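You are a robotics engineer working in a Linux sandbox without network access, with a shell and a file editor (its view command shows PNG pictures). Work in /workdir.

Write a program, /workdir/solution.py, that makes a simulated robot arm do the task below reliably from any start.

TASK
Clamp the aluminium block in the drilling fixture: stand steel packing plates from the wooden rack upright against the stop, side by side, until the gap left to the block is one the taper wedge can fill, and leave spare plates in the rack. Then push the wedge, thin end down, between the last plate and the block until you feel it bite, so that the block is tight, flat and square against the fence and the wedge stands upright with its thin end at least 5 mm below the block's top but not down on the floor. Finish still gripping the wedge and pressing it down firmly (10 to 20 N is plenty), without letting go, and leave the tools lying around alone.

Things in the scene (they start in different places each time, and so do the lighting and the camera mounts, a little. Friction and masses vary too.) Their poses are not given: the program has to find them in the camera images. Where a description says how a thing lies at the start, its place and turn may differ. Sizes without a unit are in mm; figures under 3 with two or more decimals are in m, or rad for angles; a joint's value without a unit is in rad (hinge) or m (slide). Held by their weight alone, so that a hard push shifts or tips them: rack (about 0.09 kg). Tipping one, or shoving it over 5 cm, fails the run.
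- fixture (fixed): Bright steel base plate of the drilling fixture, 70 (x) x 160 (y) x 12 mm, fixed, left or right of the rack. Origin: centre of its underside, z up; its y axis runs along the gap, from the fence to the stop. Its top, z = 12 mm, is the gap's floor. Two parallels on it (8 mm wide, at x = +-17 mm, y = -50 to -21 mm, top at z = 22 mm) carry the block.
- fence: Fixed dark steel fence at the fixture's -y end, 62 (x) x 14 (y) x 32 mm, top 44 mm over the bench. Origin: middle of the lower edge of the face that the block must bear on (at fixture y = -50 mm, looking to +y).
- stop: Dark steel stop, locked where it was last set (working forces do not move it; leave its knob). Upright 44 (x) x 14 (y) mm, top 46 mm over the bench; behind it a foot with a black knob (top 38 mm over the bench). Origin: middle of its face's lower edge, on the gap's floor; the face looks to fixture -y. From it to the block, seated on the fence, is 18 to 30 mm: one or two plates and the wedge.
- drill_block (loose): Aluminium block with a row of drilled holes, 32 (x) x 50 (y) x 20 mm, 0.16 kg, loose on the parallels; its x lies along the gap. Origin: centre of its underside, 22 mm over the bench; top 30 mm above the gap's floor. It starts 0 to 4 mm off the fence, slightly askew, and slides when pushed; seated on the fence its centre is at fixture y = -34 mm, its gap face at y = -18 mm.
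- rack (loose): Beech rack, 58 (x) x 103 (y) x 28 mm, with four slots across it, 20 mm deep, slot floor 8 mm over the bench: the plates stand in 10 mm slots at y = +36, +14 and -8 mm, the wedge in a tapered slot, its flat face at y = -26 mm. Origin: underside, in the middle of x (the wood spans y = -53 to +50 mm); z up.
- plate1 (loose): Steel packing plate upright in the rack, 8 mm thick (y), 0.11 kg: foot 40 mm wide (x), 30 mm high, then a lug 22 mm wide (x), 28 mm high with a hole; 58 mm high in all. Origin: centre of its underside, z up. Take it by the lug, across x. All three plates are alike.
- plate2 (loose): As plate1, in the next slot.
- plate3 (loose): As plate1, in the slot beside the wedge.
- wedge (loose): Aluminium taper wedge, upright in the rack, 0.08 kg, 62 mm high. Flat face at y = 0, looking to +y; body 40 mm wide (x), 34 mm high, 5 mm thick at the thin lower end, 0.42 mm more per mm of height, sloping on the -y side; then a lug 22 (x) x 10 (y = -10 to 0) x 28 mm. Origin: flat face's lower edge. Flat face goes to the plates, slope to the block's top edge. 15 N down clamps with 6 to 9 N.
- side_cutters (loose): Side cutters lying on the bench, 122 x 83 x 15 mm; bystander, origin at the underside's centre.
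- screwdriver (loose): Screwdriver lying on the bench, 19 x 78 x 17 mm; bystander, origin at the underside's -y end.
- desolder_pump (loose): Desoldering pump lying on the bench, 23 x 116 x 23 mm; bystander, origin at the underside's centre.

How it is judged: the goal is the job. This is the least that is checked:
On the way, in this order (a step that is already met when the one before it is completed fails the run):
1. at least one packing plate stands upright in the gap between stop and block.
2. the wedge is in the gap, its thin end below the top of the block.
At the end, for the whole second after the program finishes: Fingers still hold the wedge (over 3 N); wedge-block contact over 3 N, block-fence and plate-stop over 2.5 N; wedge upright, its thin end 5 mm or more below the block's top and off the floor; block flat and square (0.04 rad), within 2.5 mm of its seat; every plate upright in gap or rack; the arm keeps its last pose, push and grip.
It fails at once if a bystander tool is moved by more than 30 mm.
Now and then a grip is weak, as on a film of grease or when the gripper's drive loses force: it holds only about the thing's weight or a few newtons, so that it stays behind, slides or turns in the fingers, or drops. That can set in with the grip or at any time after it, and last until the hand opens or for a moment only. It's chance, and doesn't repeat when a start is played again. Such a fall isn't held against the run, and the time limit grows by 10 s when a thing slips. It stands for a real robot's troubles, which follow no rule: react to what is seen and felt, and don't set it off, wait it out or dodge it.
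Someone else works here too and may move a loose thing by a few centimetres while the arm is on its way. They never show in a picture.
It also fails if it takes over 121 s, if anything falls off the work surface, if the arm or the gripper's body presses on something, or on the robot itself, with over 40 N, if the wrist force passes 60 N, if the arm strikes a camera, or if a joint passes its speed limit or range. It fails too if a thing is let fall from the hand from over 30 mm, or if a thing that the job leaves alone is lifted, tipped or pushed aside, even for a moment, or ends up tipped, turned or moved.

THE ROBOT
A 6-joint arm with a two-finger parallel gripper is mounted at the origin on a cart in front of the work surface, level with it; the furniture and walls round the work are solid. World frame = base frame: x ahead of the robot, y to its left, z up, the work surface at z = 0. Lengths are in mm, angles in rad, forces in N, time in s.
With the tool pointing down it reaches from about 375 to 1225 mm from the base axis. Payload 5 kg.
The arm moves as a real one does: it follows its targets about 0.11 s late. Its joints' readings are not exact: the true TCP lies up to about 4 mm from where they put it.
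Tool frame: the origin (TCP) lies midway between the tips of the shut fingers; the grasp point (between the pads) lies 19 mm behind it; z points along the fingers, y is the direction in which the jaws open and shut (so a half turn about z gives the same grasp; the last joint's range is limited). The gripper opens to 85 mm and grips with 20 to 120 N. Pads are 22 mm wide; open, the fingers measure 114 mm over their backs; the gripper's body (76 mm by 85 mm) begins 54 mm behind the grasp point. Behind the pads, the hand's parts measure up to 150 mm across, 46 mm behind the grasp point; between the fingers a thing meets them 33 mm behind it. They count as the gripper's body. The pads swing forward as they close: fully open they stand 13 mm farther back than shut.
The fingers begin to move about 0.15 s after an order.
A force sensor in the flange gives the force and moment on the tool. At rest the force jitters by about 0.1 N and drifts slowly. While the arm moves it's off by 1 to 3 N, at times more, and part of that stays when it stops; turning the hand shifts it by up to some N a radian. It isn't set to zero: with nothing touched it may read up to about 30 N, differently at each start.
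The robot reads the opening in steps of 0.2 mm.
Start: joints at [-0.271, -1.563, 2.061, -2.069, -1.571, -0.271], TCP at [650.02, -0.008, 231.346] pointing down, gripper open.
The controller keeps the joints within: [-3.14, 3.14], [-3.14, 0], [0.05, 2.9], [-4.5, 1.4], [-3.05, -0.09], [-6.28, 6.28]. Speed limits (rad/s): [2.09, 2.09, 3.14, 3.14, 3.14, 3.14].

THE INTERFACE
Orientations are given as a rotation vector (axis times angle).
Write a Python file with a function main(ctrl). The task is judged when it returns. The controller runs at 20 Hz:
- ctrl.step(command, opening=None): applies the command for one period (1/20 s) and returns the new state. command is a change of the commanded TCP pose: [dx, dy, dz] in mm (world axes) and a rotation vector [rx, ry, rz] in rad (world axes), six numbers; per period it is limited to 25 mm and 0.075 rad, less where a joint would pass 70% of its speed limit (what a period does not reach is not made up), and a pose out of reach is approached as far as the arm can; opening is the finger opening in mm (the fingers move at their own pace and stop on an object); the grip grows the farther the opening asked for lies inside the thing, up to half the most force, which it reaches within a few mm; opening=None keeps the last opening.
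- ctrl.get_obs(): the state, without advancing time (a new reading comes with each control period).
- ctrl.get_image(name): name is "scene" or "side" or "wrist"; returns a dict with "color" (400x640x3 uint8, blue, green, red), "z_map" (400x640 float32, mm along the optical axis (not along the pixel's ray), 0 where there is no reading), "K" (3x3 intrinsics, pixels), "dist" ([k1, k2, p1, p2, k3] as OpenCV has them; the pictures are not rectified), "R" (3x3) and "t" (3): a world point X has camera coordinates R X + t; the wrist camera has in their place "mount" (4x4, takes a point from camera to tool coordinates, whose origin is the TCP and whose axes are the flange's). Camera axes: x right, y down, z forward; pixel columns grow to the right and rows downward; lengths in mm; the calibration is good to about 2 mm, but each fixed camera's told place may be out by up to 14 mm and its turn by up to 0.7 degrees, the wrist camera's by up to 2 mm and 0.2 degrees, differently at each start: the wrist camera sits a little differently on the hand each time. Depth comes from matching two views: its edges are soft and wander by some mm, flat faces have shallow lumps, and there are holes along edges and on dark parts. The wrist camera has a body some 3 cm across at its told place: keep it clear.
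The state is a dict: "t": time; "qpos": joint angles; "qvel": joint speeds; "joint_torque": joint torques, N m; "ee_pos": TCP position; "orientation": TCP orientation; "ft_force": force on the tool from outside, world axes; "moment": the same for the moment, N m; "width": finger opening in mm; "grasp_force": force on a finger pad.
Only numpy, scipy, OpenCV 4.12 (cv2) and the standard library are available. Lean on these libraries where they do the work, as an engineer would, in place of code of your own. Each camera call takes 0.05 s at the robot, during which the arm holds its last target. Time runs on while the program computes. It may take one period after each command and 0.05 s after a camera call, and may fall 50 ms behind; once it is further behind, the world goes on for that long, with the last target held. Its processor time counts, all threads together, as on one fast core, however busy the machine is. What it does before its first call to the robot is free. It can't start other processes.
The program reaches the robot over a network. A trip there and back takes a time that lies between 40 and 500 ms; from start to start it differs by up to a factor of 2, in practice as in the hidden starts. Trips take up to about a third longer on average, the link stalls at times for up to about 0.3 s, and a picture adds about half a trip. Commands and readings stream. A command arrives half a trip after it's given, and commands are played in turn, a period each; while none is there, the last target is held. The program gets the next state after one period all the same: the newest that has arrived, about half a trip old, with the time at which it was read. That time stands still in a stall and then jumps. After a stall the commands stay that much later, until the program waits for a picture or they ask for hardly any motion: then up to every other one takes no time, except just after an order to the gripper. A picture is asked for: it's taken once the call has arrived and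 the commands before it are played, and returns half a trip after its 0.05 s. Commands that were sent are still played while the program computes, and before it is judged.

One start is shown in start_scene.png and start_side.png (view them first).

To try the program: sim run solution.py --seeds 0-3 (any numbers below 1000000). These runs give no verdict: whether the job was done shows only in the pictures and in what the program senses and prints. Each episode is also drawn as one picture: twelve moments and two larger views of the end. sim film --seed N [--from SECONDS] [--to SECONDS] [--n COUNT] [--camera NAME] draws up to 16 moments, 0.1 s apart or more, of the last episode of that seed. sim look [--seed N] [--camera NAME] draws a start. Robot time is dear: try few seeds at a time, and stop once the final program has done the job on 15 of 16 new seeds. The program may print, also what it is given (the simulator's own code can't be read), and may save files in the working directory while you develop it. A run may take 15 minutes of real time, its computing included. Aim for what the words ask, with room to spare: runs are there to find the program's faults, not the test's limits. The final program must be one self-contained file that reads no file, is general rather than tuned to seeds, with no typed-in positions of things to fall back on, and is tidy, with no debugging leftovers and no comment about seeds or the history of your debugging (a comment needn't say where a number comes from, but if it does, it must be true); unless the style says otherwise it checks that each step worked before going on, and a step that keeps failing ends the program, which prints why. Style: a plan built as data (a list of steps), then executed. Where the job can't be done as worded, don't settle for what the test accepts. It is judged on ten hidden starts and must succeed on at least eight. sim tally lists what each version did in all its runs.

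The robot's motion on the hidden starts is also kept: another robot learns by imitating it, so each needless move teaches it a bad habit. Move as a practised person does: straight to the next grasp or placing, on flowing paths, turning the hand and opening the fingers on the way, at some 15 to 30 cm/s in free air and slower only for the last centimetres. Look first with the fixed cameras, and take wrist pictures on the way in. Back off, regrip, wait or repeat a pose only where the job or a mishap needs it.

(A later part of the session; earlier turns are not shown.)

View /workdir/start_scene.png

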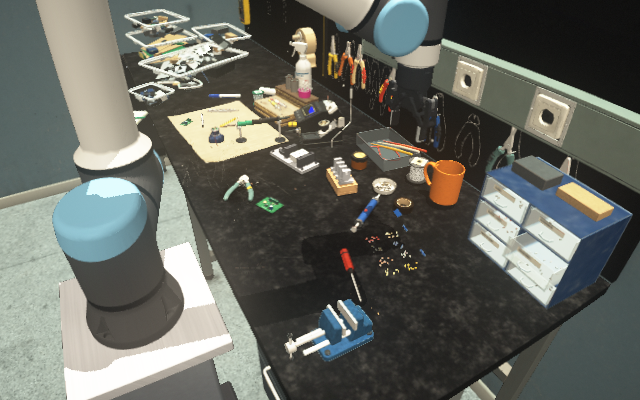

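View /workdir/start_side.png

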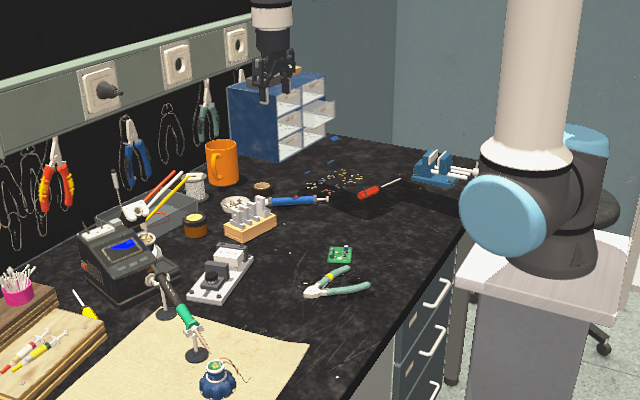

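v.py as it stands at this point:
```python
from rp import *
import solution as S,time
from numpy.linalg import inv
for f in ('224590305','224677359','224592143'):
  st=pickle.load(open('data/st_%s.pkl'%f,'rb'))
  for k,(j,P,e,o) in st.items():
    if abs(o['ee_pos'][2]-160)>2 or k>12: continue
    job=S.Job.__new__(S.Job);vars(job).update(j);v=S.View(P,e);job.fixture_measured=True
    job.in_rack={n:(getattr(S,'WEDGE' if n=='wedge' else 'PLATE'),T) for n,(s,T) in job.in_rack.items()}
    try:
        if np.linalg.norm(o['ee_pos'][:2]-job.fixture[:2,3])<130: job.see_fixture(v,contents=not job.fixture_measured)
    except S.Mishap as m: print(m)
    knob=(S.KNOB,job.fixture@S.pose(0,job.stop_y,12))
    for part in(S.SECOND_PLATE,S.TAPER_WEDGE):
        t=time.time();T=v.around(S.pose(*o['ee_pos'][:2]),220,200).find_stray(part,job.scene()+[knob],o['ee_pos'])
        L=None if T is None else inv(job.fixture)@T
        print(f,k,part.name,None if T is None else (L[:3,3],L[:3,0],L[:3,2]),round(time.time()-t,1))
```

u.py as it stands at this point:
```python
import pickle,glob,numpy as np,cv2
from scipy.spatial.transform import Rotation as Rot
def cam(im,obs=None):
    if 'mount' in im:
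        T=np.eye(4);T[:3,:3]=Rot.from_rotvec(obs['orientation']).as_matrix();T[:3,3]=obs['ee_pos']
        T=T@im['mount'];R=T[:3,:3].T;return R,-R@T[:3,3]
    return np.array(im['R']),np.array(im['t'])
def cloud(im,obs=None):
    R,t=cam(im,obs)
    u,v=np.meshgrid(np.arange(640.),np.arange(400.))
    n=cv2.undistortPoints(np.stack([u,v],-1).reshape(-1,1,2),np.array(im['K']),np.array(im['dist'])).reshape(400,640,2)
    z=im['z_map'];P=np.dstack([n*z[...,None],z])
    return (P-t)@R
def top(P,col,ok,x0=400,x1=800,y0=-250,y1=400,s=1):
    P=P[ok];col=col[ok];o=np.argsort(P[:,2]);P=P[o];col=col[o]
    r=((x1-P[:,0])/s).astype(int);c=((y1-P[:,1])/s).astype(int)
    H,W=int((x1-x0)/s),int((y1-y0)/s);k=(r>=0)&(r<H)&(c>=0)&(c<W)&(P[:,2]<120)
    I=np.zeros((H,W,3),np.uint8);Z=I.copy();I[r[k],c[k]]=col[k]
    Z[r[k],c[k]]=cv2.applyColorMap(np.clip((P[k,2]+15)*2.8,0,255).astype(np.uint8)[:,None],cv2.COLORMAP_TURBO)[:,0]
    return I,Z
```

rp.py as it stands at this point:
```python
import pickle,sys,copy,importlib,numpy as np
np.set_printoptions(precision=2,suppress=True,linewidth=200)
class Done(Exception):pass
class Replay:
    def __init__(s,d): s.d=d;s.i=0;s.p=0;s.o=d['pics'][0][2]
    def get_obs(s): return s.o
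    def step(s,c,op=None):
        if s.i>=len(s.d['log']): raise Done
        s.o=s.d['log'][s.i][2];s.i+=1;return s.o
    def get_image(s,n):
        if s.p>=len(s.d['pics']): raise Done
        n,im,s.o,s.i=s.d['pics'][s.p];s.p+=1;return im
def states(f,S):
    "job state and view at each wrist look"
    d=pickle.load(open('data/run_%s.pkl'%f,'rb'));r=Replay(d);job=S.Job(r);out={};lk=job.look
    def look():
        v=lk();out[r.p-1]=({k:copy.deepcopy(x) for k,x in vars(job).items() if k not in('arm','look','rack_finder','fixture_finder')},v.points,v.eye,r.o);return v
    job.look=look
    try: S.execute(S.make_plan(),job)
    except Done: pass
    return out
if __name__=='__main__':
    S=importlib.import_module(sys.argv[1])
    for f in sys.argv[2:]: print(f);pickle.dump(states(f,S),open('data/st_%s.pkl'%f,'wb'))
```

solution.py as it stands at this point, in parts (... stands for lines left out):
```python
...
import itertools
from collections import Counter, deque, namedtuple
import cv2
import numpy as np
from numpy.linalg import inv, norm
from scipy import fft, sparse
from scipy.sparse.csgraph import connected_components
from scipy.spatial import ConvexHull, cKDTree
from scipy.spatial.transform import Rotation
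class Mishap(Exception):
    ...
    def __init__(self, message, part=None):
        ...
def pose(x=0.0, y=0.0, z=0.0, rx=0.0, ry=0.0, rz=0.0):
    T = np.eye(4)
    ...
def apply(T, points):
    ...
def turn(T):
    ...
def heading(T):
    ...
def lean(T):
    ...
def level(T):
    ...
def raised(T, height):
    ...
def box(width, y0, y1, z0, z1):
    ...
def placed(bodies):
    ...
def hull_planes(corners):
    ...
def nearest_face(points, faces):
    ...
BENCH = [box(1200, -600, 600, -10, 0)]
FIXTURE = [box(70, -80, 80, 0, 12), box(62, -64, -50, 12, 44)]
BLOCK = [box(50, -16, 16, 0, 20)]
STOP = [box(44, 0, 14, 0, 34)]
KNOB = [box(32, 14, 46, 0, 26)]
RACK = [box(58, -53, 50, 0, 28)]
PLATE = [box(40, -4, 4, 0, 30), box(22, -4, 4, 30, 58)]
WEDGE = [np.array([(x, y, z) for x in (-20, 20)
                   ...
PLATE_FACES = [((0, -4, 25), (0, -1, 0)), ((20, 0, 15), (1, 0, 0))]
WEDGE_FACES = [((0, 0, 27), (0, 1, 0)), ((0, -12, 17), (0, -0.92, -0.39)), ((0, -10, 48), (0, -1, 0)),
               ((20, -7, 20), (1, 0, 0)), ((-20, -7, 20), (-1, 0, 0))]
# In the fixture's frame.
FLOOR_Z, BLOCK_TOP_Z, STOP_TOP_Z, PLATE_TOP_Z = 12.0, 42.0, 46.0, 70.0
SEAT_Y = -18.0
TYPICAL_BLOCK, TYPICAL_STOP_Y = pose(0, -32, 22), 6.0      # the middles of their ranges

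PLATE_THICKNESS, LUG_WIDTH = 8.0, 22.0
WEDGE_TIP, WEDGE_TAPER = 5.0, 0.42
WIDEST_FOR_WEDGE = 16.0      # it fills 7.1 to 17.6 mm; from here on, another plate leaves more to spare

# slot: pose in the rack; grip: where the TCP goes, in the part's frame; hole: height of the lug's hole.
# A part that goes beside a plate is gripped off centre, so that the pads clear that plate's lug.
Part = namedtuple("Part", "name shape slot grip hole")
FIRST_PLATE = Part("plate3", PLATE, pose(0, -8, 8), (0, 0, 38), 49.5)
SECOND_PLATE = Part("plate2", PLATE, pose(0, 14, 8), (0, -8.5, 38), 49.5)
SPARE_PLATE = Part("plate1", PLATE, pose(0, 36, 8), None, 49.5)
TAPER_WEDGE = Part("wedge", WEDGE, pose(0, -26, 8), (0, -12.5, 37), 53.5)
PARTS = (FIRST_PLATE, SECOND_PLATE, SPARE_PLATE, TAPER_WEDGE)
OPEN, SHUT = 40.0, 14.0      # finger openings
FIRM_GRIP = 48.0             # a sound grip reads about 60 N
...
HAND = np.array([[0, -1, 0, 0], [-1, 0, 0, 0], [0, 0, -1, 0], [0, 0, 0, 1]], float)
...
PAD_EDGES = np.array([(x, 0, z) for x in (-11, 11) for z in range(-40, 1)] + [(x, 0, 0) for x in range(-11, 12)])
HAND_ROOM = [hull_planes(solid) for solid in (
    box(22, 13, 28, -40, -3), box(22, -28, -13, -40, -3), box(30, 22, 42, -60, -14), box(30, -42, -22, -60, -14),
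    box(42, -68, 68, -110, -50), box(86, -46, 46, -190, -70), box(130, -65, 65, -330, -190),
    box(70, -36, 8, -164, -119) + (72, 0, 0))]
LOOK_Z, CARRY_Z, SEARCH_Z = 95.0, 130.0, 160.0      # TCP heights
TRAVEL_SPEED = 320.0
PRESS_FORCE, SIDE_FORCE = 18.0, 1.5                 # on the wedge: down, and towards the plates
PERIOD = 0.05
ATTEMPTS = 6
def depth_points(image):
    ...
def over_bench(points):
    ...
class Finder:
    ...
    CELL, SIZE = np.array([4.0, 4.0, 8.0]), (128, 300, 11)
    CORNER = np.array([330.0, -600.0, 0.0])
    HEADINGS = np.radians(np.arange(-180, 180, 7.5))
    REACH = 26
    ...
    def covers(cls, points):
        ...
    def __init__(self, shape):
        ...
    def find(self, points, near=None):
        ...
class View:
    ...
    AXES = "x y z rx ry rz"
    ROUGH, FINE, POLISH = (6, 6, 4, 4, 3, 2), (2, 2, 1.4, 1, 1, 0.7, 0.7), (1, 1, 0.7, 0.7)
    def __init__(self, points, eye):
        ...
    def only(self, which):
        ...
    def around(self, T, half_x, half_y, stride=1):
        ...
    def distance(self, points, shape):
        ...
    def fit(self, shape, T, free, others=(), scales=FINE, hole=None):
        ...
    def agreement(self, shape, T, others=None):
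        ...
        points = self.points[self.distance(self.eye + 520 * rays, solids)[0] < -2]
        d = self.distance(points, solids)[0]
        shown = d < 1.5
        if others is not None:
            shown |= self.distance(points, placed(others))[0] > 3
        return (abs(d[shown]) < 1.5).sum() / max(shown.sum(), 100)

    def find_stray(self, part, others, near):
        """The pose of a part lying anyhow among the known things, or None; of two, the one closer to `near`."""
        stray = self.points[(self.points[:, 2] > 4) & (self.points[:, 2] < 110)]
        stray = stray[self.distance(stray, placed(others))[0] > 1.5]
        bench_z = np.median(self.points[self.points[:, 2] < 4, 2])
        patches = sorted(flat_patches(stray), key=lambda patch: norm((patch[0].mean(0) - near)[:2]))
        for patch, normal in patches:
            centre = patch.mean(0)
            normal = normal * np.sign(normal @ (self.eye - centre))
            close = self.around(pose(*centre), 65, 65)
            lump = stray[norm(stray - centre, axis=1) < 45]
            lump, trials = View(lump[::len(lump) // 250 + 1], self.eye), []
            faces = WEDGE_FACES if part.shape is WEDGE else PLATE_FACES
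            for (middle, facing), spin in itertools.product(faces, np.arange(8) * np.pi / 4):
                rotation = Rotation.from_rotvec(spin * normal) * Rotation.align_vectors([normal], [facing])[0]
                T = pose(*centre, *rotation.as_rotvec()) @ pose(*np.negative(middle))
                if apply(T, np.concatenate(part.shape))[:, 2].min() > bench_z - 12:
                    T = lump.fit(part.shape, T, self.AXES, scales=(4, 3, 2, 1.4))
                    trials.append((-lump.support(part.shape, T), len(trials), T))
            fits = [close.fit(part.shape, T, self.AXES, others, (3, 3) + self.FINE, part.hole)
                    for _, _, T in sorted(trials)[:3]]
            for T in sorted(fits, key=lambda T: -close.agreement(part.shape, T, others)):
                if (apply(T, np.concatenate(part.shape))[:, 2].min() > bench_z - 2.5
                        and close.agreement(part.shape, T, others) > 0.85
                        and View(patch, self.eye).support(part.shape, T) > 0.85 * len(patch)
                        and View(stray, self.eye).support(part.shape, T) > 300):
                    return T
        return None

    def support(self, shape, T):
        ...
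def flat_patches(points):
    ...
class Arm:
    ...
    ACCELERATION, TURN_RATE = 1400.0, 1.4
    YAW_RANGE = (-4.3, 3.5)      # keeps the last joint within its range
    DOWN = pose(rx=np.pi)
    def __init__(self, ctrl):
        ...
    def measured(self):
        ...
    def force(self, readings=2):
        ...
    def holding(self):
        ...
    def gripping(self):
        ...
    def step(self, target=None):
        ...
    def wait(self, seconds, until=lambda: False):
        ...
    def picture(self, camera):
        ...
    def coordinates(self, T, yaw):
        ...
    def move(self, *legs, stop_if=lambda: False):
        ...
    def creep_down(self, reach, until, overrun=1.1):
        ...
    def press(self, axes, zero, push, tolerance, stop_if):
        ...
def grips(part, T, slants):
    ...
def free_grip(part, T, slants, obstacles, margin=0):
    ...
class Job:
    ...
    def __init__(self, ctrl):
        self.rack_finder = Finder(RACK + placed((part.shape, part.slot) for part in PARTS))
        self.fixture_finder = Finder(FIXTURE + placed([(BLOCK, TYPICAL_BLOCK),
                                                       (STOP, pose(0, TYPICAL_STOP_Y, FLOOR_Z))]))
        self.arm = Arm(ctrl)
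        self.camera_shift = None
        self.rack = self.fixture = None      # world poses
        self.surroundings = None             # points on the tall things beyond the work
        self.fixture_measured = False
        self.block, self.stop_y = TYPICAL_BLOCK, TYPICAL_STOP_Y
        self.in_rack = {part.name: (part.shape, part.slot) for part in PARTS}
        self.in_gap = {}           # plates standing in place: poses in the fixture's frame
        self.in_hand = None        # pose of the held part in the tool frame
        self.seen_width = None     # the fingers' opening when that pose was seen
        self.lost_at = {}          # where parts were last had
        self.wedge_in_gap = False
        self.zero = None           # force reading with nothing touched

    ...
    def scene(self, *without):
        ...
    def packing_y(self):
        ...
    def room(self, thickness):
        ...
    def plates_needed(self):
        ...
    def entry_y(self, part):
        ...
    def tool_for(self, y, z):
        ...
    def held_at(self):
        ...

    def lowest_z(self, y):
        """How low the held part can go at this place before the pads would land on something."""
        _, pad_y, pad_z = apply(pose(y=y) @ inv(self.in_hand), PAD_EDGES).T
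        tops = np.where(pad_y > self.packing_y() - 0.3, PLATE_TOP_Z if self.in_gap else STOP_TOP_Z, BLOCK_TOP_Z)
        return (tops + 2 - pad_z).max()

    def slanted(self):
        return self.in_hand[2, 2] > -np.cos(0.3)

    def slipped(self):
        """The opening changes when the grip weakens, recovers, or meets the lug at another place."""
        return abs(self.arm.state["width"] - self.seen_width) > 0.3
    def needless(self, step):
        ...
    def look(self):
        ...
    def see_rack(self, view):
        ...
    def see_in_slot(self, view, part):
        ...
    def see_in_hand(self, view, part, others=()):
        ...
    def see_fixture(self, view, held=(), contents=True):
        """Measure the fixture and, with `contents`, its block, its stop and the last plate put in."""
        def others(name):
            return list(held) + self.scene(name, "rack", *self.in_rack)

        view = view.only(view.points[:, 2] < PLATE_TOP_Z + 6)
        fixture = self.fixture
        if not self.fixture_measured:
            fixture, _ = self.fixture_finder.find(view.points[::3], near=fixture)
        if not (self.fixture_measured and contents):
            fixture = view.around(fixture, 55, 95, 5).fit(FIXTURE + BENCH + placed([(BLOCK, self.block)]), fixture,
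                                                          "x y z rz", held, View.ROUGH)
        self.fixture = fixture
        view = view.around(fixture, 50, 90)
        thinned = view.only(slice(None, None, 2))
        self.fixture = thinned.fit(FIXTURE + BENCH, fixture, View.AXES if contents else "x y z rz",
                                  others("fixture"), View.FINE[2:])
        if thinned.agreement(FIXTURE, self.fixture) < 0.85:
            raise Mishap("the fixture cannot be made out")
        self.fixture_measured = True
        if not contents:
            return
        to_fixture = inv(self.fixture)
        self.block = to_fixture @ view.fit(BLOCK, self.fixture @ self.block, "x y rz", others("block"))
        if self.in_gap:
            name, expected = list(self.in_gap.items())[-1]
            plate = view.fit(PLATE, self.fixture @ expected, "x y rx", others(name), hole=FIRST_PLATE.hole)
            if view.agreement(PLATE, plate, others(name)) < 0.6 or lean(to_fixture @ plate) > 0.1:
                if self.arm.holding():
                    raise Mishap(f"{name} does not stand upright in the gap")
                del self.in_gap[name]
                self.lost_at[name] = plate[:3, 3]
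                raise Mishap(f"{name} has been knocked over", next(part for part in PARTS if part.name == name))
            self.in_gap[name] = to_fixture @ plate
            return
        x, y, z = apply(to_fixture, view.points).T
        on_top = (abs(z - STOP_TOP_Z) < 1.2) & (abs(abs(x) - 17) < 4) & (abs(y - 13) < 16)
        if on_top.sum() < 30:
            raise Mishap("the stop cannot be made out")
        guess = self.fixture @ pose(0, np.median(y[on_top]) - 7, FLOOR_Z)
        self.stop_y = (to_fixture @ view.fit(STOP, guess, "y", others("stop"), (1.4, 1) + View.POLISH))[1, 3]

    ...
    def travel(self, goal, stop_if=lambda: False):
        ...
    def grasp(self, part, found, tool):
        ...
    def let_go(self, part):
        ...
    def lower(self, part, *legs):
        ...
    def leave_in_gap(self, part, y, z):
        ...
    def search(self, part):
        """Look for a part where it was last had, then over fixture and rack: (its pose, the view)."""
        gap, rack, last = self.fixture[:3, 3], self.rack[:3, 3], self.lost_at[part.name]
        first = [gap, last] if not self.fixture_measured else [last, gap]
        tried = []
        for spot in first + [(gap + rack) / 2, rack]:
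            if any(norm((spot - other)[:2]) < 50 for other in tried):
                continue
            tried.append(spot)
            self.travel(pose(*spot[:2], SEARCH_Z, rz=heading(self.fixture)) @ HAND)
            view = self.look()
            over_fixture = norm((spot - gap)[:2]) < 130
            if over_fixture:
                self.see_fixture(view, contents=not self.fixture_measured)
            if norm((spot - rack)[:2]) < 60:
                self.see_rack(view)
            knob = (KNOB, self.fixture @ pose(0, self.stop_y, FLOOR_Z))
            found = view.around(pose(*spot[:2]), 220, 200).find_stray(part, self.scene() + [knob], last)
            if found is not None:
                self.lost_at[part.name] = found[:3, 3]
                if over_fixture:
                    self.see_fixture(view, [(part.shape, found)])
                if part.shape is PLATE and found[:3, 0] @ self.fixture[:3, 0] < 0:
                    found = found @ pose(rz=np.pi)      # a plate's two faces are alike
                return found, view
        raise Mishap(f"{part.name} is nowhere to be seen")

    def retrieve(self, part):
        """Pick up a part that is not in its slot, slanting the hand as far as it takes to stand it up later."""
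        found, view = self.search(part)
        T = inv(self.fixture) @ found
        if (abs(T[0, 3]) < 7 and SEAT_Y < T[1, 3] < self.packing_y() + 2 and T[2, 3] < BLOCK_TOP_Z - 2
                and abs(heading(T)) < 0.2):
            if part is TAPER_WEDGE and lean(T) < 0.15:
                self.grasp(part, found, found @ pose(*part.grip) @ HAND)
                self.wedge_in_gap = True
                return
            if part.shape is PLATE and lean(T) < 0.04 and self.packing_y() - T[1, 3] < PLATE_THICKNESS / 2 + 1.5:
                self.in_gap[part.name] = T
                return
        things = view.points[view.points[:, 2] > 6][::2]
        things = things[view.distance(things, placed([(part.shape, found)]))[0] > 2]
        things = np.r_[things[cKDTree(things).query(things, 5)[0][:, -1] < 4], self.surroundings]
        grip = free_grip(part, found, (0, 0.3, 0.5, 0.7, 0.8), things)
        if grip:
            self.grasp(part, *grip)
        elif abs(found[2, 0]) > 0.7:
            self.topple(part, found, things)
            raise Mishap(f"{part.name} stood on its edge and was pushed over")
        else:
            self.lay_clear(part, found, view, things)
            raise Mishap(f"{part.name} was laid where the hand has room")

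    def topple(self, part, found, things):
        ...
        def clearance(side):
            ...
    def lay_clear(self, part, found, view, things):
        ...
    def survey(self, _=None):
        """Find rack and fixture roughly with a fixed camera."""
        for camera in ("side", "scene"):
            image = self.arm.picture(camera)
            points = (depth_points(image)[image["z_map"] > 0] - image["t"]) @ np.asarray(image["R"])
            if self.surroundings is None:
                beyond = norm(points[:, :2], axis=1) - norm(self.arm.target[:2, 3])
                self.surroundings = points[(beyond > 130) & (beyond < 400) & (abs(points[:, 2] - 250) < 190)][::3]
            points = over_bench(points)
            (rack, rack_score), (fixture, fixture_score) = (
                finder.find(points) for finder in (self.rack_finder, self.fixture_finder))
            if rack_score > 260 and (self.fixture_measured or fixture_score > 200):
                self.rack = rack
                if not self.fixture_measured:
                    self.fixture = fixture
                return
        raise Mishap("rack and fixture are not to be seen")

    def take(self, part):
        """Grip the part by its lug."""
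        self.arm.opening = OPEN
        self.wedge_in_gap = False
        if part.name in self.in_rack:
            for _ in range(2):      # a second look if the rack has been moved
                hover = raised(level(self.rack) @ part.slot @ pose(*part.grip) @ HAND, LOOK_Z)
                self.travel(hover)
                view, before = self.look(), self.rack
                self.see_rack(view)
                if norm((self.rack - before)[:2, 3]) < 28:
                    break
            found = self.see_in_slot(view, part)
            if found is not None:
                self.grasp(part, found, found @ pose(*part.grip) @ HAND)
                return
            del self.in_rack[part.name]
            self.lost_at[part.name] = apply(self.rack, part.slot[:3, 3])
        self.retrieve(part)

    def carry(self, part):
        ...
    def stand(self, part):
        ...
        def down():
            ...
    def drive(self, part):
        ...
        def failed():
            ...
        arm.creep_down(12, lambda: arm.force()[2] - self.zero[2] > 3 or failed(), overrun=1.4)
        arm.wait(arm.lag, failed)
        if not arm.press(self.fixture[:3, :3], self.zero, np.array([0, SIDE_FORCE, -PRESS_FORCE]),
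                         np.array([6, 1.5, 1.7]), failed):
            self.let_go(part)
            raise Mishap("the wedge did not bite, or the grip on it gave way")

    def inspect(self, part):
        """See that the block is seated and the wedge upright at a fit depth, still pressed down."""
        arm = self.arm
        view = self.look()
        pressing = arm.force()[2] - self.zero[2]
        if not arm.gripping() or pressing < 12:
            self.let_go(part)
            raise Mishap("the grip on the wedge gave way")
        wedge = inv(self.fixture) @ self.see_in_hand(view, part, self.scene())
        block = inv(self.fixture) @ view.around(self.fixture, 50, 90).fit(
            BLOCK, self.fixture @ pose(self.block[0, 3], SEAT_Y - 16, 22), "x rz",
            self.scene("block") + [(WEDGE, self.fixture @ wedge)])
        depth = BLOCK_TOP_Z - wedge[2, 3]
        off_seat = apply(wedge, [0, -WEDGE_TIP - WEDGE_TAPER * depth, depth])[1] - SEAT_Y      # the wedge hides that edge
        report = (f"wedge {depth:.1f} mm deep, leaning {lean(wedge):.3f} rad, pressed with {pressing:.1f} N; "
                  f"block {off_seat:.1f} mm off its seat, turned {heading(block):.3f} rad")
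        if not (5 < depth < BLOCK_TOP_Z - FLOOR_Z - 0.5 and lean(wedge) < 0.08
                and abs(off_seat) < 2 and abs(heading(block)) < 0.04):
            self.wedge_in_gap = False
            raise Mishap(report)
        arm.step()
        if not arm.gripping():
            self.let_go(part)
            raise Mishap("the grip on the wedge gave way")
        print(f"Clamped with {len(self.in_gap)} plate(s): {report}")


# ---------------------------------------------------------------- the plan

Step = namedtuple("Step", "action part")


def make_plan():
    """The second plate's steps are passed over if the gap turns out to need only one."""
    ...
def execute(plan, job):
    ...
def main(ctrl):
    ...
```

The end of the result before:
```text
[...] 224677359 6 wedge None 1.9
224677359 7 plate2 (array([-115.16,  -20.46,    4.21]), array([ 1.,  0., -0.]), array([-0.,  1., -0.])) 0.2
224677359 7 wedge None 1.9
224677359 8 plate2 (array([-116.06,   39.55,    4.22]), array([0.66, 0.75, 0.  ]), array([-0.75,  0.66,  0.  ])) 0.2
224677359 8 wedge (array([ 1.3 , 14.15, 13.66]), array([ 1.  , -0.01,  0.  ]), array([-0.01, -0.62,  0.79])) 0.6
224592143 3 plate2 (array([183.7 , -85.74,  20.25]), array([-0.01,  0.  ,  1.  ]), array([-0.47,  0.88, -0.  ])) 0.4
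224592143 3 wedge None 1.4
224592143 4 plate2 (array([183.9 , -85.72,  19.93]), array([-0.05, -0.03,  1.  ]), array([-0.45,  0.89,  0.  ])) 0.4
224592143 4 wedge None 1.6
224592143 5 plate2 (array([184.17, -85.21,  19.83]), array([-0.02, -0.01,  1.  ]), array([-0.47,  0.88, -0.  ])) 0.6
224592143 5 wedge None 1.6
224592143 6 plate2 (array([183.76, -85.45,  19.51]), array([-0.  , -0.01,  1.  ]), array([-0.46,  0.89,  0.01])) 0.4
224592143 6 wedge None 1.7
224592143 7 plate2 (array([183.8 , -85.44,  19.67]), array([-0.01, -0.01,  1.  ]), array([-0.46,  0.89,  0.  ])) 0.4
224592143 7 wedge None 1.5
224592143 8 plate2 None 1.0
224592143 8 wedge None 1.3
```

```bash
cd /workdir; cat > v.py <<'E'
from rp import *
import solution as S,time
from numpy.linalg import inv
for f in ('224644266','224554918','224590305','224677359','224592143'):
  st=pickle.load(open('data/st_%s.pkl'%f,'rb'))
  for k,(j,P,e,o) in st.items():
    if abs(o['ee_pos'][2]-160)>2 or k>(12 if f=='224590305' else 7): continue
    job=S.Job.__new__(S.Job);vars(job).update(j);v=S.View(P,e);job.fixture_measured=True
    job.in_rack={n:(getattr(S,'WEDGE' if n=='wedge' else 'PLATE'),T) for n,(s,T) in job.in_rack.items()}
    try:
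        if np.linalg.norm(o['ee_pos'][:2]-job.fixture[:2,3])<130: job.see_fixture(v,contents=False)
    except S.Mishap as m: print(m)
    knob=(S.KNOB,job.fixture@S.pose(0,job.stop_y,12))
    for part in(S.SECOND_PLATE,S.TAPER_WEDGE):
        ot=job.scene()+[knob];w=v.around(S.pose(*o['ee_pos'][:2]),220,200);T=w.find_stray(part,ot,o['ee_pos'])
        if T is None: continue
        L=inv(job.fixture)@T;c=w.around(T@S.pose(z=30)@S.pose(*[0]*3,*-S.turn(T)),70,70);Q=c.points;Q=Q[c.distance(Q,S.placed(ot))[0]>1.5]
        d=c.distance(Q,S.placed([(part.shape,T)]))[0];e2=S.nearest_face(Q,[S.hull_planes(s) for s in S.placed([(part.shape,T)])])[0]
        print(f,k,part.name,L[:3,3],'agr %.2f sup %d ring %.2f'%(c.agreement(part.shape,T,ot),(abs(e2)<1.5).sum(),((d>1.5)&(e2<6)).sum()/(abs(e2)<1.5).sum()))
E
OMP_NUM_THREADS=1 python3 v.py; grep -c "^def \|^    def " solution.py; grep "def " solution.py | sort | uniq -d
```

```text
224644266 3 plate2 [ 0.02  1.38 11.95] agr 0.99 sup 1176 ring 0.00
224644266 3 wedge [-0.02 -2.61  7.78] agr 0.97 sup 1181 ring 0.01
224644266 6 plate2 [-0.18 -9.92 12.81] agr 0.95 sup 626 ring 0.00
224644266 6 wedge [  0.84 -14.92  10.05] agr 0.93 sup 636 ring 0.01
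224644266 7 plate2 [91.56  7.86  4.08] agr 0.93 sup 1859 ring 0.02
224644266 7 wedge [  1.2  -15.15  10.32] agr 0.95 sup 789 ring 0.01
224554918 5 plate2 [  3.96 -12.1   45.58] agr 0.92 sup 2680 ring 0.02
224554918 5 wedge [ 3.66 -8.06 49.23] agr 0.86 sup 2679 ring 0.02
224554918 6 plate2 [  3.6  -12.21  45.68] agr 0.93 sup 2686 ring 0.02
224554918 6 wedge [ 3.36 -8.22 49.3 ] agr 0.87 sup 2671 ring 0.02
224554918 7 plate2 [  3.73 -12.24  45.64] agr 0.93 sup 2689 ring 0.02
224554918 7 wedge [ 2.5  -8.39 49.29] agr 0.87 sup 2678 ring 0.02
224590305 4 plate2 [145.47   5.88  20.16] agr 0.99 sup 1021 ring 0.01
224590305 4 wedge [ 70.16 202.69  61.23] agr 0.87 sup 487 ring 0.06
224590305 5 wedge [195.2  264.     1.51] agr 0.90 sup 1394 ring 0.18
224590305 6 plate2 [145.51   5.66  20.03] agr 0.96 sup 1011 ring 0.01
224590305 6 wedge [ 68.63 213.02  69.35] agr 0.93 sup 390 ring 0.03
224590305 8 plate2 [145.52   5.42  19.12] agr 0.97 sup 1220 ring 0.01
224590305 8 wedge [ 212.01 -137.14    0.19] agr 0.93 sup 646 ring 0.07
224590305 10 plate2 [145.41   5.29  19.74] agr 0.97 sup 1046 ring 0.01
224590305 10 wedge [ 73.25 211.73  73.84] agr 0.91 sup 372 ring 0.02
224590305 12 plate2 [145.88   5.14  19.34] agr 0.96 sup 1220 ring 0.01
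224590305 12 wedge [ 211.49 -137.61    0.15] agr 0.95 sup 670 ring 0.05
224677359 5 plate2 [ 0.72  8.59 14.46] agr 0.98 sup 987 ring 0.01
224677359 5 wedge [ 0.75 14.22 13.77] agr 0.92 sup 999 ring 0.02
224677359 6 plate2 [-115.17    9.56    4.24] agr 0.93 sup 2131 ring 0.03
224677359 7 plate2 [-115.16  -20.46    4.21] agr 0.93 sup 2134 ring 0.03
224592143 3 plate2 [183.7  -85.74  20.25] agr 0.98 sup 1858 ring 0.01
224592143 4 plate2 [183.9  -85.72  19.93] agr 0.99 sup 763 ring 0.19
224592143 5 plate2 [184.17 -85.21  19.83] agr 0.97 sup 1897 ring 0.02
224592143 6 plate2 [183.76 -85.45  19.51] agr 0.99 sup 774 ring 0.07
224592143 7 plate2 [183.8  -85.44  19.67] agr 0.98 sup 783 ring 0.09
75
    def __init__(self, ctrl):
```

```bash
cd /workdir; python3 - <<'E'
s=open('solution.py').read()
def rep(a,b):
    global s
    assert s.count(a)==1,a
    s=s.replace(a,b)
rep('''    def find_stray(self, part, others, near):
        """The pose of a part lying anyhow among the known things, or None; of two, the one closer to `near`."""
        stray = self.points[(self.points[:, 2] > 4) & (self.points[:, 2] < 110)]
        stray = stray[self.distance(stray, placed(others))[0] > 1.5]
''','''    def find_stray(self, part, others, clutter, near):
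        """The pose of a part lying anyhow among the known things, or None; of two, the one closer to `near`.

        `clutter` is a search tree of points on things that were lying about from the start.
        """
        stray = self.points[(self.points[:, 2] > 4) & (self.points[:, 2] < 110)]
        stray = stray[self.distance(stray, placed(others))[0] > 1.5]
        known = [hull_planes(solid) for solid in placed(others)]
''')
rep('''        for patch, normal in patches:
''','''        for patch, normal in patches:
            if np.median(clutter.query(patch)[0]) < 7:
                continue
''')
rep('''                if (apply(T, np.concatenate(part.shape))[:, 2].min() > bench_z - 2.5
''','''                corners = apply(T, np.concatenate(part.shape))
                if (corners[:, 2].min() > bench_z - 2.5 and nearest_face(corners, known)[0].min() < 8
''')
rep(".find_stray(part, self.scene() + [knob], last)",".find_stray(part, self.scene() + [knob], clutter, last)")
rep('''            found = view.around(pose(*spot[:2]), 220''','''            clutter = cKDTree(self.clutter + (self.fixture - self.fixture_as_surveyed)[:3, 3])
            found = view.around(pose(*spot[:2]), 220''')
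rep('''                    self.fixture = fixture
                return''','''                    self.fixture = self.fixture_as_surveyed = fixture
                    on_rack, on_fixture = (
                        (abs(apply(inv(T), points)[:, :2]) < half).all(1)
                        for T, half in ((rack, (45, 70)), (fixture, (50, 95))))
                    self.clutter = points[(points[:, 2] > 10) & ~on_rack & ~on_fixture]
                return''')
rep("        self.fixture_measured = False\n","        self.clutter = None                  # points on the other things on the bench, as surveyed\n        self.fixture_as_surveyed = None\n        self.fixture_measured = False\n")
open('solution.py','w').write(s)
E
sed -i 's/def _fs2(v,p,o,n):/def _fs2(v,p,o,*n):/; s/T=_fs(v,p,o,n);/T=_fs(v,p,o,*n);/' mkdev.sh
cat > v.py <<'E'
from rp import *
import solution as S,time
from numpy.linalg import inv
for f in ('224590305','224592143'):
  st=pickle.load(open('data/st_%s.pkl'%f,'rb'));job=S.Job(Replay(pickle.load(open('data/run_%s.pkl'%f,'rb'))));job.survey()
  for k,(j,P,e,o) in st.items():
    if abs(o['ee_pos'][2]-160)>2 or k>(14 if f=='224590305' else 5): continue
    vars(job).update(j);v=S.View(P,e)
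    job.in_rack={n:(getattr(S,'WEDGE' if n=='wedge' else 'PLATE'),T) for n,(s,T) in job.in_rack.items()}
    try:
        if np.linalg.norm(o['ee_pos'][:2]-job.fixture[:2,3])<130: job.see_fixture(v,contents=False)
    except S.Mishap as m: print(m)
    knob=(S.KNOB,job.fixture@S.pose(0,job.stop_y,12));cl=S.cKDTree(job.clutter+(job.fixture-job.fixture_as_surveyed)[:3,3])
    for part in(S.SECOND_PLATE,S.TAPER_WEDGE):
        ot=job.scene()+[knob];w=v.around(S.pose(*o['ee_pos'][:2]),220,200);T=w.find_stray(part,ot,cl,o['ee_pos'])
        if T is not None: print(f,k,part.name,(inv(job.fixture)@T)[:3,3])
E
OMP_NUM_THREADS=1 python3 v.py; ./mkdev.sh; sim run dev.py --seeds 12-19
```

```text
224590305 4 plate2 [145.36   5.96  20.17]
224590305 5 wedge [195.2  264.     1.51]
224590305 6 plate2 [145.51   5.66  20.03]
224590305 8 plate2 [145.52   5.42  19.12]
224590305 8 wedge [145.49   1.31  19.92]
224590305 10 plate2 [145.41   5.29  19.74]
224590305 12 plate2 [145.88   5.14  19.34]
224590305 12 wedge [146.27   1.13  19.6 ]
224590305 13 wedge [195.38 263.83   1.46]
224590305 14 plate2 [145.6    5.4   19.82]
224592143 3 plate2 [183.75 -85.61  20.25]
224592143 4 plate2 [183.9  -85.72  19.93]
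224592143 5 plate2 [184.17 -85.21  19.83]
seed 12: ran (79.88 s, 1.9 s of it while the program computed)
  peaks (forces smoothed over 0.04 s; joint_speed as a share of its limit): {'wrist_N': 18.18, 'joint_speed': 0.49}
  printed:
    33.0 s, inspect: wedge 19.4 mm deep, leaning 0.002 rad, pressed with 17.3 N; block -0.8 mm off its seat, turned 0.042 rad
    42.4 s, inspect: wedge 19.3 mm deep, leaning 0.002 rad, pressed with 17.4 N; block -0.8 mm off its seat, turned 0.046 rad
    51.0 s, inspect: wedge 19.3 mm deep, leaning 0.002 rad, pressed with 16.8 N; block -0.7 mm off its seat, turned 0.042 rad
    59.5 s, inspect: wedge 19.4 mm deep, leaning 0.002 rad, pressed with 16.5 N; block -0.8 mm off its seat, turned 0.042 rad
    68.2 s, inspect: wedge 19.4 mm deep, leaning 0.002 rad, pressed with 17.1 N; block -0.7 mm off its seat, turned 0.044 rad
    76.8 s, inspect: wedge 19.8 mm deep, leaning 0.002 rad, pressed with 16.7 N; block -0.7 mm off its seat, turned 0.052 rad
    Giving up, as this keeps failing: wedge 19.8 mm deep, leaning 0.002 rad, pressed with 16.7 N; block -0.7 mm off its seat, turned 0.052 rad
    END t 76.8 lag 0.65 G 28.71 plates [array([ 0.18, -0.58]), array([ 0.11, -0.2 ])] push [  3.77   2.29 -16.75] [  3.58   2.26 -16.8 ] grip 61 pred depth 17.8
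    data/run_225124866.pkl
seed 13: ran (33.79 s, 1.02 s of it while the program computed)
  peaks (forces smoothed over 0.04 s; joint_speed as a share of its limit): {'wrist_N': 16.76, 'joint_speed': 0.46}
  printed:
    Clamped with 2 plate(s): wedge 23.0 mm deep, leaning 0.002 rad, pressed with 16.1 N; block -0.7 mm off its seat, turned -0.001 rad
    END t 30.9 lag 0.46 G 30.20 plates [array([-0.14, -0.65]), array([-0.15, -0.18])] push [  2.84   2.11 -16.03] [  2.65   2.06 -16.08] grip 61 pred depth 21.0
    data/run_225074687.pkl
seed 14: ran (33.36 s, 1.03 s of it while the program computed)
  peaks (forces smoothed over 0.04 s; joint_speed as a share of its limit): {'wrist_N': 17.35, 'joint_speed': 0.44}
  printed:
    Clamped with 2 plate(s): wedge 11.6 mm deep, leaning 0.002 rad, pressed with 17.1 N; block -0.9 mm off its seat, turned 0.002 rad
    END t 30.4 lag 0.46 G 25.35 plates [array([ 0.51, -0.49]), array([ 0.26, -0.37])] push [  4.03   1.05 -17.12] [  3.86   1.11 -17.42] grip 61 pred depth 9.2
    data/run_225074249.pkl
seed 15: ran (31.21 s, 1.04 s of it while the program computed)
  peaks (forces smoothed over 0.04 s; joint_speed as a share of its limit): {'wrist_N': 18.12, 'joint_speed': 0.56}
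  printed:
    Clamped with 2 plate(s): wedge 22.7 mm deep, leaning 0.002 rad, pressed with 17.6 N; block -0.9 mm off its seat, turned -0.003 rad
    END t 28.3 lag 0.45 G 30.32 plates [array([ 0.76, -0.35]), array([ 0.29, -0.49])] push [  3.79   2.1  -17.66] [  3.87   2.1  -17.68] grip 61 pred depth 20.5
    data/run_225073849.pkl
seed 16: ran (67.98 s, 16.44 s of it while the program computed)
  peaks (forces smoothed over 0.04 s; joint_speed as a share of its limit): {'wrist_N': 9.06, 'joint_speed': 0.47}
  printed:
    24.1 s, drive: wedge slipped or met something on its way into the gap
    26.4 s, drive: wedge was put down in the gap for a better grip
       stray (array([-0.61, -6.38, 25.28]), 'x', array([ 1.  ,  0.01, -0.  ]), 'z', array([0.  , 0.01, 1.  ]))
    27.9 s, take: plate2 has been knocked over
       stray None
       stray None
       stray None
    34.5 s, take: plate2 is nowhere to be seen
       stray None
       stray None
       stray None
    41.8 s, take: plate2 is nowhere to be seen
       stray None
       stray None
       stray None
    49.6 s, take: plate2 is nowhere to be seen
       stray None
       stray None
       stray None
    57.0 s, take: plate2 is nowhere to be seen
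       stray None
       stray None
       stray None
    64.4 s, take: plate2 is nowhere to be seen
    Giving up, as this keeps failing: plate2 is nowhere to be seen
    END t 64.4 lag 0.47 G 27.05 plates [array([-0.14,  0.45])] push [ 0.24 -0.89 -0.67] [ 0.47 -0.84 -0.73] grip 0 pred depth 34.4
    WEAK [(23.53, 21.5, 17, 130), (23.63, 21.8, 11, 130), (23.75, 21.8, 11, 129), (23.86, 21.8, 11, 122), (23.95, 21.8, 11, 113), (24.05, 21.8, 11, 106), (24.15, 21.8, 11, 105), (24.26, 21.8, 11, 113)] (26.18, 21.8, 11, 82)
    data/run_225178660.pkl
seed 17: ran (26.4 s, 0.79 s of it while the program computed)
  peaks (forces smoothed over 0.04 s; joint_speed as a share of its limit): {'wrist_N': 16.67, 'joint_speed': 0.55}
  printed:
    Clamped with 1 plate(s): wedge 15.4 mm deep, leaning 0.002 rad, pressed with 17.5 N; block -0.9 mm off its seat, turned 0.022 rad
    END t 23.5 lag 0.48 G 18.89 plates [array([-0.25, -0.45])] push [  3.74   0.97 -17.55] [  3.84   0.98 -17.6 ] grip 61 pred depth 13.1
    data/run_225111731.pkl
seed 18: ran (24.54 s, 0.72 s of it while the program computed)
  peaks (forces smoothed over 0.04 s; joint_speed as a share of its limit): {'wrist_N': 16.53, 'joint_speed': 0.39}
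  printed:
    Clamped with 1 plate(s): wedge 18.3 mm deep, leaning 0.002 rad, pressed with 17.4 N; block -0.9 mm off its seat, turned 0.004 rad
    END t 21.7 lag 0.45 G 20.20 plates [array([-0.29, -0.46])] push [  3.33   1.94 -17.35] [  3.2    1.92 -17.17] grip 61 pred depth 15.3
    data/run_225111288.pkl
seed 19: ran (37.68 s, 1.0 s of it while the program computed)
  peaks (forces smoothed over 0.04 s; joint_speed as a share of its limit): {'wrist_N': 16.69, 'joint_speed': 0.47}
  printed:
    Clamped with 2 plate(s): wedge 21.3 mm deep, leaning 0.002 rad, pressed with 16.8 N; block -1.0 mm off its seat, turned -0.019 rad
    END t 34.6 lag 0.61 G 29.09 plates [array([-0.04, -0.5 ]), array([ 0.01, -0.52])] push [  2.96   2.06 -16.72] [  3.06   1.9  -16.81] grip 60 pred depth 18.6
    data/run_225159365.pkl
seed 12 drawn, picture: /workdir/pics/film_36_12.png
seed 13 drawn, picture: /workdir/pics/film_36_13.png
seed 14 drawn, picture: /workdir/pics/film_36_14.png
seed 15 drawn, picture: /workdir/pics/film_36_15.png
seed 16 drawn, picture: /workdir/pics/film_36_16.png
seed 17 drawn, picture: /workdir/pics/film_36_17.png
seed 18 drawn, picture: /workdir/pics/film_36_18.png
seed 19 drawn, picture: /workdir/pics/film_36_19.png
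8 run
```

```bash
cd /workdir; cat > v.py <<'E'
from u import *
r=[];r2=[]
for f,k in(('225124866',6),('225124866',7),('225159365',-1),('225111731',-1)):
    d=pickle.load(open('data/run_%s.pkl'%f,'rb'));n,im,o,_=d['pics'][k]
    Z=cloud(im,o)[...,2]
    r.append(im['color'][110:270,270:420]);r2.append(cv2.applyColorMap(np.clip((Z-25)*8,0,255).astype(np.uint8),cv2.COLORMAP_TURBO)[110:270,270:420])
cv2.imwrite('pics/a.png',cv2.resize(np.vstack([np.hstack(r),np.hstack(r2)]),None,fx=3,fy=3,interpolation=cv2.INTER_CUBIC))
E
python3 v.py
```

View /workdir/pics/a.png

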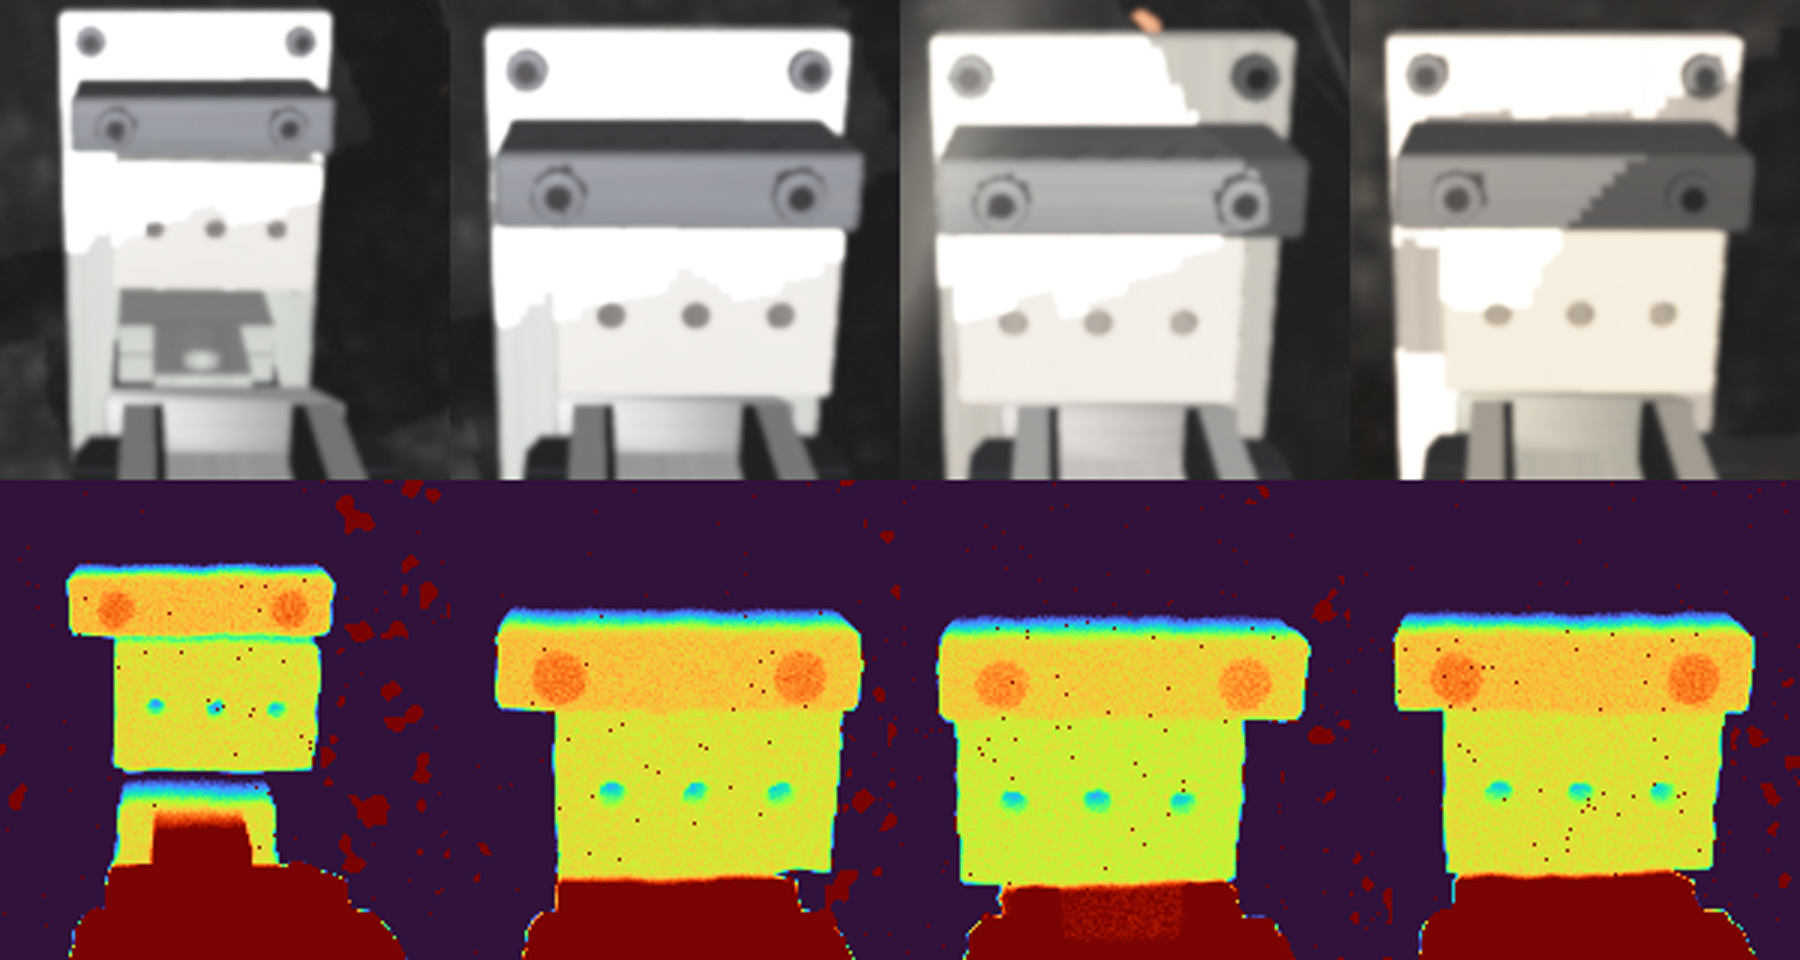

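```bash
cd /workdir; python3 - <<'E'
s=open('solution.py').read()
def rep(a,b):
    global s
    assert s.count(a)==1,a
    s=s.replace(a,b)
def between(a,b,new):
    global s
    i=s.index(a);j=s.index(b,i);s=s[:i]+new+s[j:]
rep("WIDEST_FOR_WEDGE = 16.0","WIDEST_FOR_WEDGE = 15.8")
between("    def inspect(self","# ---------------------------------------------------------------- the plan",'''    def inspect(self, part):
        """See that the wedge stands upright, as deep as only a seated block allows, and is still pressed."""
        arm = self.arm
        view = self.look()
        arm.step()
        pressing = arm.force()[2] - self.zero[2]
        if not arm.gripping() or pressing < 12:
            self.let_go(part)
            raise Mishap("the grip on the wedge gave way")
        wedge = inv(self.fixture) @ self.see_in_hand(view, part, self.scene())
        depth = BLOCK_TOP_Z - wedge[2, 3]
        # A block that lies askew or off the fence stops the wedge short of this line.
        off_seat = apply(wedge, [0, -WEDGE_TIP - WEDGE_TAPER * depth, depth])[1] - SEAT_Y
        report = f"wedge {depth:.1f} mm deep, pressed with {pressing:.1f} N, block {off_seat:+.1f} mm from its seat"
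        if not (5 < depth < BLOCK_TOP_Z - FLOOR_Z - 0.5 and lean(wedge) < 0.08 and off_seat < 0.8):
            self.wedge_in_gap = False
            raise Mishap(f"not clamped as it should be: {report}")
        print(f"Clamped with {len(self.in_gap)} plate(s): {report}")


''')
rep('''                if over_fixture:
                    self.see_fixture(view, [(part.shape, found)])
                if part.shape is PLATE and found[:3, 0] @ self.fixture[:3, 0] < 0:
                    found = found @ pose(rz=np.pi)      # a plate's two faces are alike
''','''                if part.shape is PLATE and found[:3, 0] @ self.fixture[:3, 0] < 0:
                    found = found @ pose(rz=np.pi)      # a plate's two faces are alike
                if over_fixture and not self.stands_in_gap(found):
                    self.see_fixture(view, [(part.shape, found)])
''')
between("        if (abs(T[0, 3]) < 7 and SEAT_Y","                self.grasp(part, found, found @","""        if self.stands_in_gap(found):
            if part is TAPER_WEDGE:
""")
rep("if part.shape is PLATE and lean(T) < 0.04 and","if lean(T) < 0.04 and")
rep('''    def slanted(self):''','''    def stands_in_gap(self, found):
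        T = inv(self.fixture) @ found
        return (abs(T[0, 3]) < 7 and SEAT_Y < T[1, 3] < self.packing_y() + 2 and T[2, 3] < BLOCK_TOP_Z - 2
                and abs(heading(T)) < 0.2 and lean(T) < 0.15)

    def slanted(self):''')
open('solution.py','w').write(s)
E
./mkdev.sh "$(cat drop.txt)
HOOK.append(Drop(random.SystemRandom().choice([1,2,2]),random.SystemRandom().randint(14,42)))"; sim run dev.py --seeds 6-11 | cut -c1-230
```

```text
seed 6: stopped at 38.75 s: the arm or the gripper's body pressed on something with over 40 N (gripper body on component_box_c5) (38.75 s, 1.57 s of it while the program computed)
  peaks (forces smoothed over 0.04 s; joint_speed as a share of its limit): {'wrist_N': 66.23, 'joint_speed': 0.58}
  printed:
      DROP 2 17 15.4583
    17.4 s, carry: wedge slipped out of the fingers
       stray (array([101.12,  98.86,  -0.06]), 'x', array([-0.84,  0.54,  0.01]), 'z', array([-0.54, -0.84, -0.  ]))
    27.4 s, take: wedge was laid where the hand has room
       stray (array([105.57,  69.67,   0.26]), 'x', array([-1.,  0., -0.]), 'z', array([-0., -1., -0.]))
seed 7: ran (43.4 s, 1.38 s of it while the program computed)
  peaks (forces smoothed over 0.04 s; joint_speed as a share of its limit): {'wrist_N': 17.42, 'joint_speed': 0.49}
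  printed:
      DROP 2 34 15.8417
    17.5 s, carry: plate2 slipped out of the fingers
       stray (array([18.29, -7.66, 11.85]), 'x', array([ 1.  , -0.04,  0.01]), 'z', array([-0.01, -0.01,  1.  ]))
    Clamped with 2 plate(s): wedge 9.0 mm deep, pressed with 16.9 N, block -1.6 mm from its seat
    END t 40.4 lag 0.59 G 24.25 plates [array([-0.15, -0.76]), array([-0.9 , -0.91])] push [  3.17   2.45 -16.95] [  3.3    2.42 -16.95] grip 62 pred depth 5.5
    WEAK [(16.74, 23.5, 0, 130), (16.83, 23.5, 0, 130)] (16.88, 23.5, 0, 130)
    data/run_225297376.pkl
seed 8: ran (40.29 s, 5.83 s of it while the program computed)
  peaks (forces smoothed over 0.04 s; joint_speed as a share of its limit): {'wrist_N': 5.36, 'joint_speed': 0.58}
  printed:
      DROP 2 15 13.8333
    14.8 s, carry: plate2 slipped out of the fingers
       stray None
       stray None
    20.1 s, take: the rack is not where it was
       stray None
    24.4 s, take: the rack is not where it was
       stray None
    28.8 s, take: the rack is not where it was
       stray None
    33.1 s, take: the rack is not where it was
       stray None
    37.3 s, take: the rack is not where it was
    Giving up, as this keeps failing: the rack is not where it was
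    END t 37.3 lag 0.67 G 24.01 plates [array([0., 0.])] push [1.3  1.58 0.57] [1.17 1.41 0.58] grip 0 pred depth 26.2
    WEAK [(14.28, 22.9, 0, 130), (14.38, 23.5, 0, 130), (14.49, 23.5, 0, 130), (14.59, 14.2, 0, 130), (14.68, 14.0, 0, 130), (14.75, 14.0, 0, 130)] (14.75, 14.0, 0, 130)
    data/run_225301822.pkl
seed 9: ran (37.8 s, 0.99 s of it while the program computed)
  peaks (forces smoothed over 0.04 s; joint_speed as a share of its limit): {'wrist_N': 17.92, 'joint_speed': 0.47}
  printed:
      DROP 2 18 14.5333
    14.6 s, carry: plate2 slipped out of the fingers
    Clamped with 2 plate(s): wedge 7.9 mm deep, pressed with 16.8 N, block -1.0 mm from its seat
    END t 34.9 lag 0.45 G 24.13 plates [array([ 0.15, -0.94]), array([-0.  , -0.59])] push [  3.89   2.12 -16.82] [  3.91   2.15 -16.84] grip 61 pred depth 5.9
    WEAK [(13.91, 21.1, 30, 47), (14.03, 21.8, 5, 47), (14.12, 21.8, 5, 47), (14.22, 21.8, 4, 52), (14.33, 21.3, 2, 68), (14.43, 14.0, 0, 89), (14.53, 14.0, 0, 111)] (14.57, 14.0, 0, 118)
    data/run_225297215.pkl
seed 10: ran (64.22 s, 2.11 s of it while the program computed)
  peaks (forces smoothed over 0.04 s; joint_speed as a share of its limit): {'wrist_N': 17.25, 'joint_speed': 0.52}
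  printed:
      DROP 2 16 14.8
    15.8 s, carry: plate2 slipped out of the fingers
       stray (array([-68.43, 151.41,   3.61]), 'x', array([-0.87, -0.49,  0.  ]), 'z', array([ 0.49, -0.87,  0.  ]))
    27.0 s, take: plate2 was laid where the hand has room
       stray (array([-98.42, 134.01,   4.44]), 'x', array([-1.  ,  0.02, -0.  ]), 'z', array([-0.02, -1.  , -0.  ]))
    46.8 s, stand: plate2 may not be standing well
       stray (array([ 0.75, -1.16, 11.88]), 'x', array([ 1.  , -0.02,  0.  ]), 'z', array([-0.  ,  0.01,  1.  ]))
    Clamped with 2 plate(s): wedge 22.5 mm deep, pressed with 17.3 N, block -1.3 mm from its seat
    END t 61.3 lag 0.45 G 29.85 plates [array([ 0.46, -0.3 ]), array([ 0.58, -0.48])] push [  3.36   1.92 -17.36] [  3.21   2.06 -17.14] grip 61 pred depth 19.8
    WEAK [(15.34, 23.3, 0, 130), (15.44, 23.5, 0, 130), (15.53, 23.5, 0, 130), (15.64, 14.2, 0, 130), (15.74, 14.0, 0, 130), (15.84, 14.0, 0, 130)] (15.84, 14.0, 0, 130)
    data/run_225366969.pkl
seed 11: ran (59.91 s, 1.75 s of it while the program computed)
  peaks (forces smoothed over 0.04 s; joint_speed as a share of its limit): {'wrist_N': 15.63, 'joint_speed': 0.59}
  printed:
      DROP 2 28 15.5083
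    16.9 s, carry: plate2 slipped out of the fingers
       stray (array([-96.42,  34.68,   3.63]), 'x', array([-0.96, -0.29,  0.  ]), 'z', array([ 0.29, -0.96,  0.01]))
    31.3 s, take: plate2 was laid where the hand has room
       stray (array([-119.15,  -63.23,    4.08]), 'x', array([1., 0., 0.]), 'z', array([-0.,  1.,  0.]))
    42.9 s, stand: plate2 may not be standing well
       stray (array([ 0.27, -4.7 , 12.07]), 'x', array([1.  , 0.  , 0.01]), 'z', array([-0.01, -0.  ,  1.  ]))
    Clamped with 2 plate(s): wedge 13.1 mm deep, pressed with 17.2 N, block -0.9 mm from its seat
    END t 57.0 lag 0.47 G 25.97 plates [array([-0.32, -0.  ]), array([ 0.54, -0.66])] push [  3.58   1.89 -17.2 ] [  3.54   1.8  -17.2 ] grip 60 pred depth 10.3
    WEAK [(16.02, 22.9, 0, 130), (16.12, 23.5, 0, 130), (16.22, 23.5, 0, 130), (16.32, 14.4, 0, 130), (16.41, 14.0, 0, 130)] (16.41, 14.0, 0, 130)
    data/run_225373317.pkl
seed 6 drawn, picture: /workdir/pics/film_42_6.png
seed 7 drawn, picture: /workdir/pics/film_42_7.png
seed 8 drawn, picture: /workdir/pics/film_42_8.png
seed 9 drawn, picture: /workdir/pics/film_42_9.png
seed 10 drawn, picture: /workdir/pics/film_42_10.png
seed 11 drawn, picture: /workdir/pics/film_42_11.png
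6 run
```

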